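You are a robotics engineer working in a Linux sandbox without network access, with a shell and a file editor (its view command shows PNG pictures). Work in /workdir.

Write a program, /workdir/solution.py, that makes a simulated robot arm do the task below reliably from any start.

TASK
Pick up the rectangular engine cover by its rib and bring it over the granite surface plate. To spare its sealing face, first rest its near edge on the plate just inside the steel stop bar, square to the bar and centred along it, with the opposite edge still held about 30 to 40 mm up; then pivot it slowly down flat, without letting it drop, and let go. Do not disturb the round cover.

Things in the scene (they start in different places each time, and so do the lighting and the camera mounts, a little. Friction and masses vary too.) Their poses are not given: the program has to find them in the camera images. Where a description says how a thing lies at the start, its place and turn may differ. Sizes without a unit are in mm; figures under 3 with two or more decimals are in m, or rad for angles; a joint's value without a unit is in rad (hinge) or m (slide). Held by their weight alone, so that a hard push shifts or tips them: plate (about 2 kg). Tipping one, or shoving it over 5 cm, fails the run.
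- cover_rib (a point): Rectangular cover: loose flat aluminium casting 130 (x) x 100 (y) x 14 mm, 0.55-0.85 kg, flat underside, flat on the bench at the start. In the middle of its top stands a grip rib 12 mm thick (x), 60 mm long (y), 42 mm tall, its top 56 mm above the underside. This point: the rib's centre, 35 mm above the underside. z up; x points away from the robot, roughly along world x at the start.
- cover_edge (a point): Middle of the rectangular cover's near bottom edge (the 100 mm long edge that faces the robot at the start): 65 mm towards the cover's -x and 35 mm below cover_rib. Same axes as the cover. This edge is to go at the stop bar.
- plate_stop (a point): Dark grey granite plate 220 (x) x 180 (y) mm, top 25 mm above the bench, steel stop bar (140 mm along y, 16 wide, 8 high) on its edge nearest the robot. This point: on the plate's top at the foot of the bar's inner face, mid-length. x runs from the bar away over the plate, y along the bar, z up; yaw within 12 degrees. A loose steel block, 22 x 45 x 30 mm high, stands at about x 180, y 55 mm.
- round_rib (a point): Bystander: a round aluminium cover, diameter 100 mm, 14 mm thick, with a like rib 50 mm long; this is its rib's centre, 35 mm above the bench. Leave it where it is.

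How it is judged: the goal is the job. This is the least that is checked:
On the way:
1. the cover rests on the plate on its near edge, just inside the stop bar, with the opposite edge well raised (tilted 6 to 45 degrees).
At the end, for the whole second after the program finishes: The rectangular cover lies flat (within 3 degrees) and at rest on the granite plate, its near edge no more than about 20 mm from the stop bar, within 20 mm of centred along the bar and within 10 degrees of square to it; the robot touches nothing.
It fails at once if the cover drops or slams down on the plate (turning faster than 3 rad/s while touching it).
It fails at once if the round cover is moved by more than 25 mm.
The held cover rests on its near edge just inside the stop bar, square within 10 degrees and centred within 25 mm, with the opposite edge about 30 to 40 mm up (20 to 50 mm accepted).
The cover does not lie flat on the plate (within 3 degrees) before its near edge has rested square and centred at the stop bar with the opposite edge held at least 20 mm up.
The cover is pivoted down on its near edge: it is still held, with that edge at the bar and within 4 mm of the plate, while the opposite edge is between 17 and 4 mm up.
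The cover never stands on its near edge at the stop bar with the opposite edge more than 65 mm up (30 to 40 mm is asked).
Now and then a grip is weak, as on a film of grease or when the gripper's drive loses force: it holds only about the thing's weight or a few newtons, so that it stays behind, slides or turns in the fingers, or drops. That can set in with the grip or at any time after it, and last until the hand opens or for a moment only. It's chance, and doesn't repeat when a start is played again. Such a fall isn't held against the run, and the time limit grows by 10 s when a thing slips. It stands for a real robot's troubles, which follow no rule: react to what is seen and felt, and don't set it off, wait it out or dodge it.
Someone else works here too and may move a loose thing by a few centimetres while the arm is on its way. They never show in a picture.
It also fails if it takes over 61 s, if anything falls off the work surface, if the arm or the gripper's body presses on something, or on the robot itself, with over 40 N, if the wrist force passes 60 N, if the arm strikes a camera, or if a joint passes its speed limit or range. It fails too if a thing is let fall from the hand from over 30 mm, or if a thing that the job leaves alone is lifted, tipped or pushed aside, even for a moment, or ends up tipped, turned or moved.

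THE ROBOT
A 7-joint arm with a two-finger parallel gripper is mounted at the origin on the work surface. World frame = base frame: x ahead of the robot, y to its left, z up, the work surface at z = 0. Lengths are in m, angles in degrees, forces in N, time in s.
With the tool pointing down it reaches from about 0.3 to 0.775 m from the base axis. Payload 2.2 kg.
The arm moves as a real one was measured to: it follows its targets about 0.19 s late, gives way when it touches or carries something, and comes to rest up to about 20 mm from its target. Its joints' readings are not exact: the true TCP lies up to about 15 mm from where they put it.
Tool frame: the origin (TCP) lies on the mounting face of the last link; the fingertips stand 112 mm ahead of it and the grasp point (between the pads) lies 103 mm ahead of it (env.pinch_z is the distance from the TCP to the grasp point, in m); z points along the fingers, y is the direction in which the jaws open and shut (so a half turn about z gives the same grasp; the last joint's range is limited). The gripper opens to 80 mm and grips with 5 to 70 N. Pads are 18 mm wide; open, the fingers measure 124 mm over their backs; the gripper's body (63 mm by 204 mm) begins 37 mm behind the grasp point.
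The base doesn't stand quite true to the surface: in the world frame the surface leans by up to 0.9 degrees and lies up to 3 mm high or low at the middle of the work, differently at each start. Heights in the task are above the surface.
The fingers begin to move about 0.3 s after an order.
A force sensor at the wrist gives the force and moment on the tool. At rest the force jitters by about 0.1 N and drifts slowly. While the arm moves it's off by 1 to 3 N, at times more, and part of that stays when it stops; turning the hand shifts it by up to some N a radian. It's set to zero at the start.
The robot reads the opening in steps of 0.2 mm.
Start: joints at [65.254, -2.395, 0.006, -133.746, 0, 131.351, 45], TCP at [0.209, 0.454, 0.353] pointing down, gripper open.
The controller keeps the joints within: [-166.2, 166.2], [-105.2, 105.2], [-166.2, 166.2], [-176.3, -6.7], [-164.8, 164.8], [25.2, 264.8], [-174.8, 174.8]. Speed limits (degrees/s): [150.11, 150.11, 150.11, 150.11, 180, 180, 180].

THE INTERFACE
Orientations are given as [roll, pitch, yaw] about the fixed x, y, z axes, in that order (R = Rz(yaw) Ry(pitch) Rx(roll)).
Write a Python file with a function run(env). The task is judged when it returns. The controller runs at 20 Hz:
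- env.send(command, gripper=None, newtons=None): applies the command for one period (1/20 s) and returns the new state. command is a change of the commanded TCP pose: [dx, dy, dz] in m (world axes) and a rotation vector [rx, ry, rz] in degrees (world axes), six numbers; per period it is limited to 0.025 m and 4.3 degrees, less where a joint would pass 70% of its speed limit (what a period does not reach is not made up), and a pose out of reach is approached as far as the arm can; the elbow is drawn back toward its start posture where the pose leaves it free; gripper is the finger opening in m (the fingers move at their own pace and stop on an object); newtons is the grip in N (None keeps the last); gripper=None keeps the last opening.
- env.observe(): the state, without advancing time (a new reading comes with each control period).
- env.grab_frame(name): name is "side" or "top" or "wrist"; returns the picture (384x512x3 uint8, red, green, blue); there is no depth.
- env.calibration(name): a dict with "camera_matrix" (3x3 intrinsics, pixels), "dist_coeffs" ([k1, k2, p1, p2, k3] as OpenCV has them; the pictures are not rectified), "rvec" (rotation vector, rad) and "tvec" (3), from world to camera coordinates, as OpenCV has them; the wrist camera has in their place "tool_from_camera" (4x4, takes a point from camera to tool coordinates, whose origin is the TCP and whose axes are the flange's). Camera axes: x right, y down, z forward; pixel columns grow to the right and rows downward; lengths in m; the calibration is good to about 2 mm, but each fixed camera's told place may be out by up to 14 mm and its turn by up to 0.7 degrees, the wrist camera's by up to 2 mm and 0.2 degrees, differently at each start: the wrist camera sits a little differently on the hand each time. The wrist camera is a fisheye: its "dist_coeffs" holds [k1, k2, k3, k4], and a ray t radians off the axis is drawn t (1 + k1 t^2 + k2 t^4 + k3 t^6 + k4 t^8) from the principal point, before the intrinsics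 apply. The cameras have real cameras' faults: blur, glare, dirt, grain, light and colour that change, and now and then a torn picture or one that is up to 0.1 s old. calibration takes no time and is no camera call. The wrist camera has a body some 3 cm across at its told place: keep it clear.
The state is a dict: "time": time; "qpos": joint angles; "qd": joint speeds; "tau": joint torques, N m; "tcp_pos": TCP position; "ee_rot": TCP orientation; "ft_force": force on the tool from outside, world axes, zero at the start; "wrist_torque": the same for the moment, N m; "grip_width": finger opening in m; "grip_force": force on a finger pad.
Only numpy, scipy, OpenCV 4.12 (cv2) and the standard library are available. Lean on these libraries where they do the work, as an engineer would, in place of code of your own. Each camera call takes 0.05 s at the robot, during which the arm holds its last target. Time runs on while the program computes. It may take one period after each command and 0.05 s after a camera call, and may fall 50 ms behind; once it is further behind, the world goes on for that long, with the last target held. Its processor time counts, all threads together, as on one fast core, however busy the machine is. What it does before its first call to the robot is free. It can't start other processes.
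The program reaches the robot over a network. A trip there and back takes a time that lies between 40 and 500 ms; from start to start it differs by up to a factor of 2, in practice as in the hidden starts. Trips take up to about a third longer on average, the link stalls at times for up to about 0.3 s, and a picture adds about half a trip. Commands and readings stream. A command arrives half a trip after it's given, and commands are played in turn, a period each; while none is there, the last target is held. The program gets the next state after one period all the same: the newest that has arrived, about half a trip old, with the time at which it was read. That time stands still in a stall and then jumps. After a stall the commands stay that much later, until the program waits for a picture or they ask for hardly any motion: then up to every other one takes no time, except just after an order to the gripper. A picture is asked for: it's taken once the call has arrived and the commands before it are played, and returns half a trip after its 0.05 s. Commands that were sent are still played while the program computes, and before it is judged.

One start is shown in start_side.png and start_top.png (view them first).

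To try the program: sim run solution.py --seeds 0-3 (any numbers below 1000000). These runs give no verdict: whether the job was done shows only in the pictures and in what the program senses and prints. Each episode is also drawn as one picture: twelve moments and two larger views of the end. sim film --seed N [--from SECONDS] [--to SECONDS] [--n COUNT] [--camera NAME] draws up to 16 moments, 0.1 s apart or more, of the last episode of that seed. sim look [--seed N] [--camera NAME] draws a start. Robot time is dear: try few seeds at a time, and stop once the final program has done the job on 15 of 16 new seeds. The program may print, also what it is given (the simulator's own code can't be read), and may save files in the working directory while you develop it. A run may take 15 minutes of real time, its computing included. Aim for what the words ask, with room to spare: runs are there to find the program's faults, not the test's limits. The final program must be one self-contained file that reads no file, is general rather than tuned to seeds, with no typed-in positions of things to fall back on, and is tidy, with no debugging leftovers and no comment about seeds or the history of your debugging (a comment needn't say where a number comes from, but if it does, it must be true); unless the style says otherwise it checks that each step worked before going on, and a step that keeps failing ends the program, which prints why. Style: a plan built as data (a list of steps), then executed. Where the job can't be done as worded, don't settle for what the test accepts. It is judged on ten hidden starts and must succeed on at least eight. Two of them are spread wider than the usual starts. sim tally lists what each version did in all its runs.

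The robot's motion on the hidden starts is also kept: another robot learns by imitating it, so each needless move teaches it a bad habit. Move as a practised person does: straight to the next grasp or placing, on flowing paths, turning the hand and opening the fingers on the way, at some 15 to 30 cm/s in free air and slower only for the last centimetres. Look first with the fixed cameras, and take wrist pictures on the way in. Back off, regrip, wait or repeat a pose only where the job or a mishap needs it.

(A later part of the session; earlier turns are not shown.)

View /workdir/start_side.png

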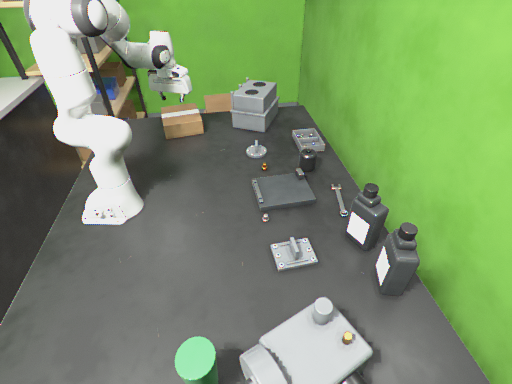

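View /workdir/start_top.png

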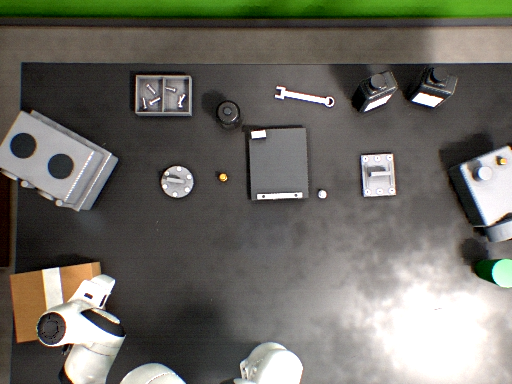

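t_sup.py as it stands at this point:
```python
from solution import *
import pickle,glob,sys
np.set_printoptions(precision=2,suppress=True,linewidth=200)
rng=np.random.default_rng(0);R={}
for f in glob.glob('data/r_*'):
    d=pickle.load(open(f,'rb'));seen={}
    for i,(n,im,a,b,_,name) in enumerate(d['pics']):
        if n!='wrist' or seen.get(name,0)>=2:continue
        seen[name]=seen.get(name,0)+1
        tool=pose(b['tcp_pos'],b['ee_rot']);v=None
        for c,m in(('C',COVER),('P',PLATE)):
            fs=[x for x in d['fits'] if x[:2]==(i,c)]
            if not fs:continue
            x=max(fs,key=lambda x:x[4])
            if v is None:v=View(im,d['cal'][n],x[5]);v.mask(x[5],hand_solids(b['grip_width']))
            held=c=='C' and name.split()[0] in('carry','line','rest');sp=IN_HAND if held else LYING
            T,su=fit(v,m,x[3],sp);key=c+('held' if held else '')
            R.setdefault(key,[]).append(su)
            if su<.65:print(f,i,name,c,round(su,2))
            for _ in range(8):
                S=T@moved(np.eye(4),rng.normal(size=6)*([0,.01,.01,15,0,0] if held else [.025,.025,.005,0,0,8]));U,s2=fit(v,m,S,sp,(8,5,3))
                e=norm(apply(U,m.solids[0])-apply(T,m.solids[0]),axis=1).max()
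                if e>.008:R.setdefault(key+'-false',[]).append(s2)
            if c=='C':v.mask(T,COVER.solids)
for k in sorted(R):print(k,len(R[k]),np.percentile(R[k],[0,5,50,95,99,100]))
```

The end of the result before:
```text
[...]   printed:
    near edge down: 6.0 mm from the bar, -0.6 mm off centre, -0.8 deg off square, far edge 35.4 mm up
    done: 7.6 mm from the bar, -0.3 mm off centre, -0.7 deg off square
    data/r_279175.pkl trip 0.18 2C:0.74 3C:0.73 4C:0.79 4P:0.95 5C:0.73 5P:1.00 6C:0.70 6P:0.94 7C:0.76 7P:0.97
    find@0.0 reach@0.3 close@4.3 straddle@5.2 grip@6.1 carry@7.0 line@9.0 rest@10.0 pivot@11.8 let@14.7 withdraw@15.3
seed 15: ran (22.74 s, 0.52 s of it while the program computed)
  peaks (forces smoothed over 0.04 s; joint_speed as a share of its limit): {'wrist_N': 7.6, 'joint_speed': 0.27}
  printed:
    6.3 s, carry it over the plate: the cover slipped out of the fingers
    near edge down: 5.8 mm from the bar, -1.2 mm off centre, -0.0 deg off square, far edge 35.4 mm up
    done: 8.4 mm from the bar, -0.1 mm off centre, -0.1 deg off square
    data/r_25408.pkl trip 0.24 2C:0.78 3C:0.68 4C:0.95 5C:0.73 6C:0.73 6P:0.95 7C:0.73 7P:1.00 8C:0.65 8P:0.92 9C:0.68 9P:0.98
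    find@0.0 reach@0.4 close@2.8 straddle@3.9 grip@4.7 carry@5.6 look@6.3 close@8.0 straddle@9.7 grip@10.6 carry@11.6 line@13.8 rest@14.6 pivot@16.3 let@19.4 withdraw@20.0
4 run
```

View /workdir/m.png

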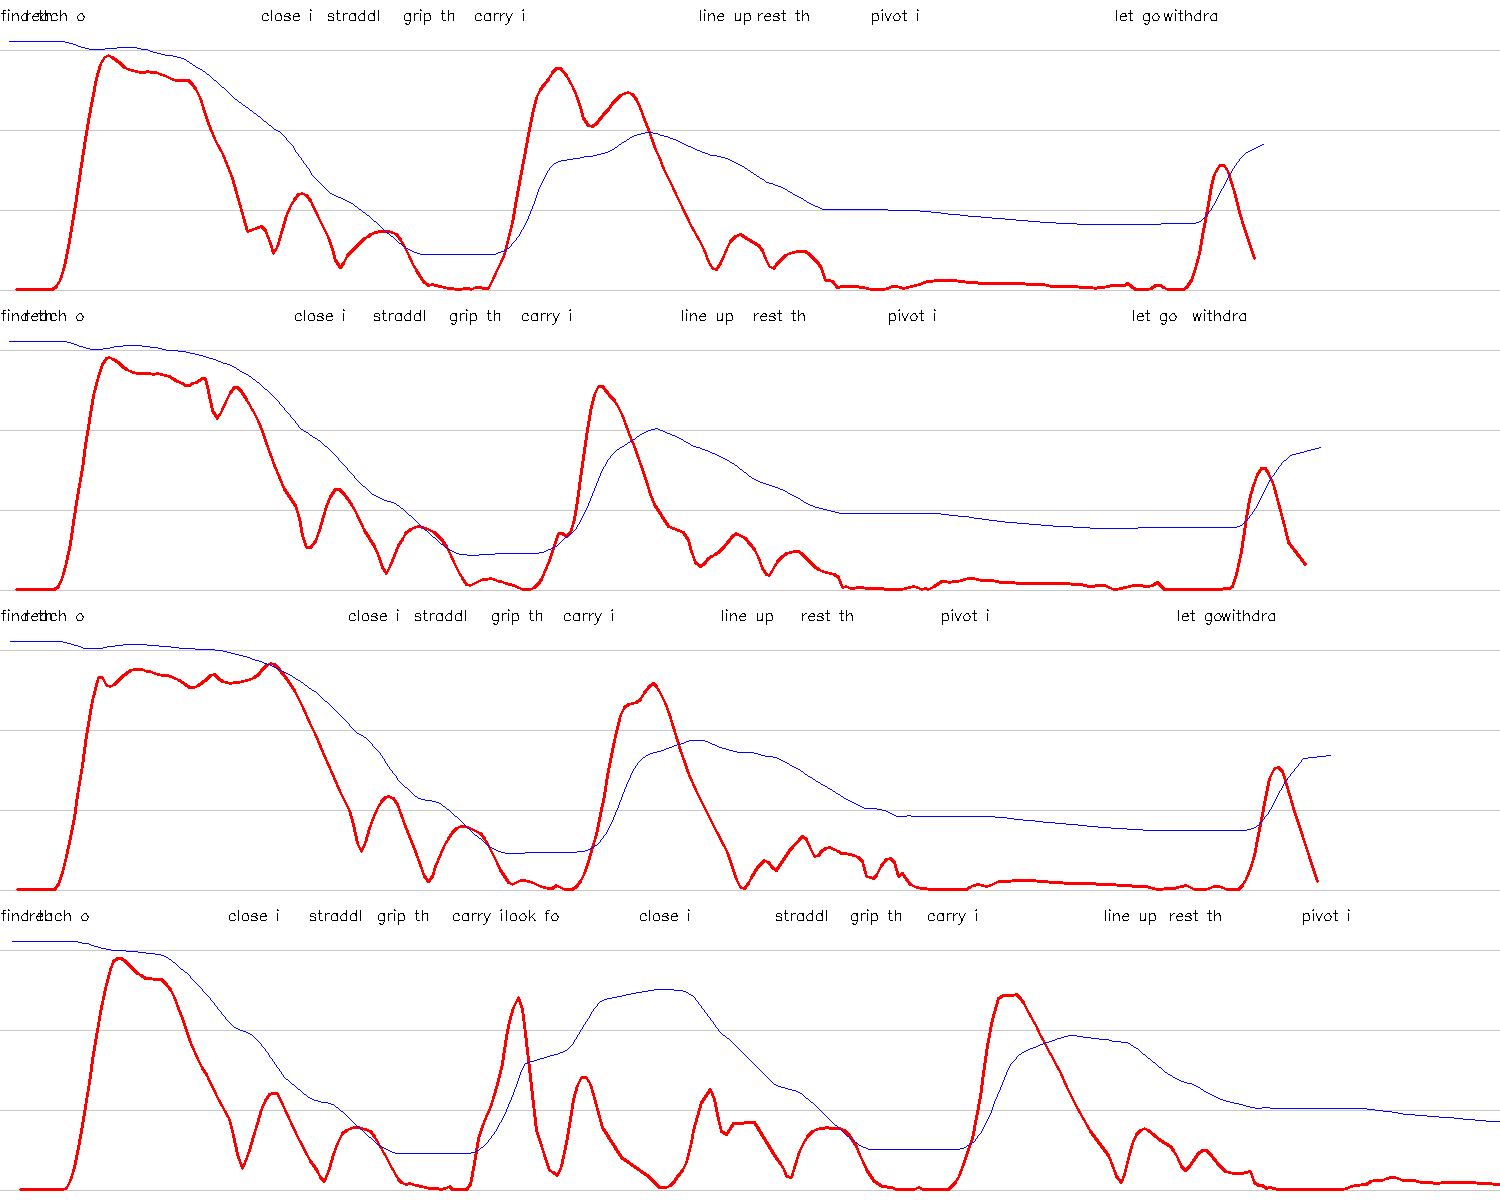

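```bash
cd /workdir; python3 show.py 25408 5.5 6.4 2 | cut -c1-150; python3 t_sup.py;  cp m.png m2.png; python3 show.py 128583 9.3 11 1| cut -c1-200
```

View /workdir/m2.png

```text
 5.54 z  37 e    2.0    1.5   -3.7    0.4    0.1   -0.3 |tr    5.7    0.0   -0.3 |F    0.1   -0.2    0.4 |M   -0.5   -1.1 |g   18.6    0.0 |ed   -7.5 
 5.64 z  37 e    2.2    1.4   -3.7    0.4    0.1   -0.3 |tr    5.3    0.8   -0.3 |F   -0.1   -0.1   -1.3 |M  -21.6  -24.1 |g   11.6   64.9 |ed   -7.5 
== carry it over the plate
 5.75 z  37 e    2.2    1.4   -7.4    0.4    0.1   -0.1 |tr    4.9   17.7   -0.4 |F   -1.0   -0.4    0.1 |M  -18.8   -6.4 |g   11.6   64.9 |ed   -8.6 
 5.86 z  37 e    2.2    1.7  -16.2    0.3    0.1    0.1 |tr    4.5   18.2   -0.4 |F   -0.4   -0.2   -0.9 |M  -11.1  -18.6 |g   11.8   21.8 |ed   -8.7 
 5.96 z  39 e    3.0    3.3  -28.1    0.3   -0.0    0.2 |tr    4.2   18.5   -0.4 |F   -1.2    0.2   -3.0 |M   -8.4   11.5 |g   11.8   18.5 |ed   -8.6 
 6.05 z  44 e    4.9    8.4  -40.3    0.6   -0.2   -0.1 |tr    3.8   18.7   -0.4 |F   -1.2    0.8   -1.4 |M   -2.5    6.2 |g   11.8   18.5 |ed   -6.6 
 6.16 z  55 e    5.9   18.8  -50.4    0.9    0.2   -1.2 |tr    3.5   18.8   -0.3 |F   -0.9    0.5   -1.5 |M    4.0   14.4 |g   11.8   18.5 |ed   -4.5 
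 6.26 z  67 e    5.4   34.2  -52.6    1.4    1.3   -3.2 |tr    3.2   18.9   -0.3 |F   -0.2    0.7   -1.4 |M   10.0   19.5 |g   11.6   18.5 |ed   -2.7 
== look for the cover again
-- grip 0.055
 6.36 z  85 e    6.8   41.5  -40.8    1.7    1.7   -4.2 |tr    3.0    0.9   -0.3 |F    0.1    1.4   -0.3 |M    5.3    3.9 |g    1.8    0.0 |ed   -1.1 
2 reach over C 0.78 [488.5 199.0  -1.8] [  0.1   0.1 -34.6] inhand [  13.3   14.3 -177.2] [0.5 0.4 1.0]
3 close in o C 0.68 [488.1 200.6   5.5] [  0.0   0.1 -34.7] inhand [ -1.5   4.9 -90.9] [0.4 0.3 0.2]
4 look for t C 0.95 [490.4 198.3   6.7] [  1.5   0.3 -33.6] inhand [   1.6   27.8 -190.0] [ 1.6  0.3 -0.1]
5 close in o C 0.73 [491.4 198.5   5.6] [ -0.8   0.3 -33.5] inhand [   7.6    5.7 -104.8] [-1.6 -0.0  1.1]
6 carry it o C 0.73 [521.8  -0.5 113.2] [  0.4 -14.4  -3.0] inhand [ -2.5  -2.4 -38.7] [ 0.7 -0.1 -0.0]
6 carry it o P 0.95 [436.0  -2.6  23.7] [-0.4  0.5 -2.8]
7 line up wi C 0.73 [507.7  -9.7  81.6] [ -0.3 -14.8  -1.0] inhand [ -2.6  -2.3 -38.6] [ 0.6 -0.1 -0.1]
7 line up wi P 1.00 [436.9   0.1  24.9] [-0.3 -0.4 -3.2]
8 rest the n C 0.65 [504.7  -4.4  44.2] [ -1.1 -16.4  -2.9] inhand [ -3.1  -2.9 -38.2] [-0.2 -0.1 -0.1]
8 rest the n P 0.92 [436.7   0.3  26.4] [-0.3 -0.6 -3.0]
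9 withdraw a C 0.68 [508.4  -6.5  27.8] [-0.5 -0.5 -3.2] inhand [ -12.7   -5.9 -115.2] [-0.5  0.8 -0.3]
9 withdraw a P 0.98 [435.1  -2.3  27.5] [-0.2 -0.6 -3.1]
data/r_25408.pkl 8 rest the near edge C 0.57
data/r_327407.pkl 4 carry it over the plate C 0.42
data/r_414129.pkl 5 line up with the bar C 0.58
C 68 [0.67 0.71 0.96 1.   1.   1.  ]
C-false 535 [0.09 0.24 0.36 0.57 0.66 0.71]
Cheld 60 [0.42 0.65 0.86 0.93 0.95 0.95]
Cheld-false 421 [0.2  0.28 0.45 0.61 0.65 0.72]
P 67 [0.81 0.82 0.95 1.   1.   1.  ]
P-false 519 [0.   0.   0.45 0.72 0.82 0.95]
== rest the near edge
-- pic
 9.50 z 112 e   -3.4    0.6    9.0    1.0    0.7    0.1 |tr    7.0   14.7   -1.6 |F   -0.2    0.0   -7.2 |M   -1.9   86.9 |g   11.6   64.9 |ed    6.0    0.1   39.7    1.1   15.0   -0.4
 9.55 z 109 e   -3.2    0.6    8.8    1.0    0.7    0.1 |tr    7.3   14.5   -1.6 |F   -0.2   -0.5   -8.2 |M   -0.8   88.3 |g   11.6   64.9 |ed    5.7   -0.1   37.0    1.1   15.0   -0.3
 9.58 z 108 e   -2.8    0.5    9.7    1.0    0.7    0.1 |tr    7.6   14.4   -1.7 |F   -0.3   -0.0   -8.2 |M    0.8   87.4 |g   11.6   64.9 |ed    5.5   -0.1   34.6    1.1   15.0   -0.3
 9.64 z 106 e   -2.1    0.6   10.2    1.0    0.7    0.1 |tr    8.0   14.4   -1.8 |F   -0.2   -0.2   -7.5 |M    2.1   87.2 |g   11.6   64.9 |ed    5.4    0.0   33.3    1.1   15.0   -0.3
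 9.70 z 105 e   -1.1    0.7   11.0    1.0    0.5    0.1 |tr    8.3   14.5   -1.8 |F   -0.1   -0.2   -7.7 |M    1.3   82.9 |g   11.6   64.9 |ed    5.6    0.4   31.6    1.1   15.0   -0.3
 9.74 z 103 e   -0.2    0.7   11.9    0.9    0.4    0.1 |tr    8.6   14.4   -1.9 |F   -0.0    0.0   -7.1 |M    1.7   80.9 |g   11.6   64.9 |ed    6.3    0.7   30.1    1.0   15.1   -0.3
 9.80 z 101 e    0.8    0.9   12.0    0.8    0.3    0.1 |tr    8.8   14.4   -1.9 |F   -0.2   -0.1   -7.6 |M    2.9   81.7 |g   11.6   64.9 |ed    6.8    0.9   28.7    0.9   15.2   -0.2
 9.84 z 100 e    1.5    0.9   12.4    0.7    0.2    0.1 |tr    9.0   14.3   -2.0 |F   -0.1    0.4   -7.5 |M    2.4   82.6 |g   11.6   64.9 |ed    7.4    1.2   26.5    0.8   15.3   -0.2
 9.90 z  97 e    2.1    1.0   11.6    0.7    0.1    0.1 |tr    9.1   14.3   -2.0 |F   -0.4   -0.4   -7.6 |M    5.0   82.8 |g   11.6   64.9 |ed    7.7    1.4   24.7    0.8   15.4   -0.1
 9.94 z  95 e    2.3    1.0   10.9    0.6    0.0    0.1 |tr    9.1   14.2   -2.0 |F   -0.3    0.1   -7.3 |M    3.3   82.4 |g   11.6   64.9 |ed    8.0    1.6   22.0    0.7   15.4   -0.1
 9.99 z  93 e    2.4    1.0    9.5    0.6    0.0    0.1 |tr    9.1   14.1   -2.1 |F   -0.2    0.3   -7.4 |M    3.9   82.4 |g   11.6   64.9 |ed    8.1    1.7   20.0    0.6   15.5   -0.1
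10.04 z  90 e    2.3    1.0    8.1    0.5    0.0    0.0 |tr    9.1   14.1   -2.1 |F    0.0   -0.7   -7.5 |M    4.5   83.2 |g   11.6   64.9 |ed    8.0    1.7   17.6    0.6   15.5   -0.1
10.09 z  88 e    2.0    0.9    6.7    0.5   -0.0    0.0 |tr    9.0   14.0   -2.1 |F   -0.1   -0.3   -8.5 |M    3.7   83.3 |g   11.6   64.9 |ed    7.8    1.7   15.1    0.5   15.5   -0.1
10.14 z  86 e    1.7    0.8    5.5    0.4   -0.0   -0.0 |tr    8.9   14.0   -2.1 |F    0.0   -0.2   -8.1 |M    5.4   86.0 |g   11.6   64.9 |ed    7.5    1.6   12.8    0.5   15.6   -0.1
10.20 z  83 e    1.3    0.7    4.2    0.4   -0.0   -0.1 |tr    8.8   13.9   -2.1 |F   -0.3   -0.2   -8.1 |M    4.8   87.4 |g   11.6   64.9 |ed    7.1    1.4   10.6    0.5   15.6   -0.1
10.25 z  82 e    1.0    0.5    3.7    0.4   -0.0   -0.1 |tr    8.7   13.9   -2.1 |F   -0.1   -0.0   -8.1 |M    3.5   86.4 |g   11.6   64.9 |ed    6.7    1.2    8.3    0.4   15.6   -0.2
10.29 z  81 e    0.8    0.3    3.6    0.4   -0.1   -0.1 |tr    8.7   13.9   -2.1 |F   -0.1    0.2   -7.4 |M    5.7   90.1 |g   11.6   64.9 |ed    6.4    1.1    6.7    0.4   15.6   -0.2
10.34 z  80 e    0.9    0.0    4.1    0.3   -0.2   -0.2 |tr    8.6   13.9   -2.1 |F   -1.0    0.9   -3.9 |M    7.1  112.0 |g   11.6   65.0 |ed    6.2    0.9    5.6    0.4   15.6   -0.3
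10.38 z  80 e    1.2   -0.3    5.3    0.3   -0.3   -0.2 |tr    8.5   13.9   -2.1 |F   -0.5    0.2   -4.0 |M    4.0   98.9 |g   11.6   65.0 |ed    6.4    0.6    5.0    0.4   15.7   -0.3
10.43 z  81 e    1.4   -0.7    5.6    0.2   -0.4   -0.3 |tr    8.4   13.5   -2.1 |F   -0.4    0.1   -5.4 |M    3.0   93.8 |g   11.6   64.9 |ed    6.8    0.3    5.1    0.3   15.9   -0.3
10.50 z  81 e    1.5   -0.9    5.6    0.2   -0.5   -0.3 |tr    8.3   12.9   -2.0 |F   -0.6    0.4   -4.8 |M    5.7   97.4 |g   11.6   65.0 |ed    7.1   -0.0    5.3    0.3   16.0   -0.4
10.55 z  81 e    1.7   -1.0    5.5    0.2   -0.6   -0.4 |tr    8.2   12.2   -2.0 |F   -0.6    0.4   -3.8 |M    5.3  102.8 |g   11.6   65.0 |ed    7.4   -0.1    5.2    0.3   16.1   -0.4
10.60 z  81 e    1.8   -1.2    5.4    0.2   -0.7   -0.4 |tr    8.1   11.3   -2.0 |F   -1.0    0.5   -3.2 |M    4.3  105.8 |g   11.6   65.0 |ed    7.6   -0.2    5.0    0.3   16.2   -0.5
10.65 z  80 e    2.0   -1.3    5.4    0.1   -0.7   -0.4 |tr    7.9   10.5   -1.9 |F   -1.1    0.8   -2.5 |M    5.6  107.7 |g   11.6   65.0 |ed    7.8   -0.3    4.9    0.3   16.2   -0.5
10.70 z  80 e    2.1   -1.4    5.3    0.1   -0.8   -0.4 |tr    7.7    9.8   -1.8 |F   -1.2    1.1   -1.3 |M    6.9  109.7 |g   11.6   65.1 |ed    8.1   -0.4    4.7    0.3   16.3   -0.5
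== pivot it down
-- pic
10.92 z  80 e   -0.3    0.1    0.3   -0.1   -0.3    0.1 |tr    4.6    2.3   -0.9 |F   -1.5    0.6   -0.1 |M   16.9  110.8 |g   11.6   65.2 |ed    8.4   -1.6    3.6   -0.8   16.4   -0.1
10.97 z  80 e   -0.5    0.1    0.6   -0.2   -0.7    0.2 |tr    4.6    2.3   -0.9 |F   -1.1    1.1    0.2 |M   17.2  111.3 |g   11.6   65.2 |ed    8.4   -1.7    3.5   -0.9   16.4   -0.0
2 reach over C 0.98 [487.7  34.5   2.6] [ -0.0  -0.4 -15.2] inhand [  15.8    0.5 -173.0] [-0.1 -0.5  0.3]
3 close in o C 0.92 [488.4  34.7   4.5] [ -0.4  -0.6 -15.1] inhand [   3.2    3.6 -100.8] [ 0.1 -0.4  0.3]
4 carry it o C 0.83 [ 469.1 -367.6  112.6] [  0.0 -14.5  -9.6] inhand [ -0.6  -0.9 -29.5] [-0.2 -0.1 -0.1]
4 carry it o P 1.00 [ 391.5 -383.4   32.6] [-0.0 -0.3 -8.6]
5 line up wi C 0.75 [ 459.8 -391.3   88.6] [  1.0 -15.0  -8.8] inhand [ -0.7  -0.9 -29.7] [-0.1 -0.2 -0.0]
5 line up wi P 1.00 [ 390.4 -382.4   28.8] [-0.2 -0.0 -8.4]
6 rest the n C 0.74 [ 460.0 -394.0   51.7] [ -1.0 -16.3  -8.4] inhand [ -1.0  -1.1 -29.4] [-1.0 -0.1  0.1]
6 rest the n P 0.95 [ 390.3 -382.5   29.8] [-0.2  0.0 -8.2]
7 withdraw a C 0.87 [ 463.6 -396.6   34.4] [-0.7 -0.3 -8.9] inhand [  -8.4   -0.6 -108.7] [-1.4  0.2 -0.5]
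7 withdraw a P 0.93 [ 389.6 -383.8   33.8] [-0.4 -0.3 -8.6]
```

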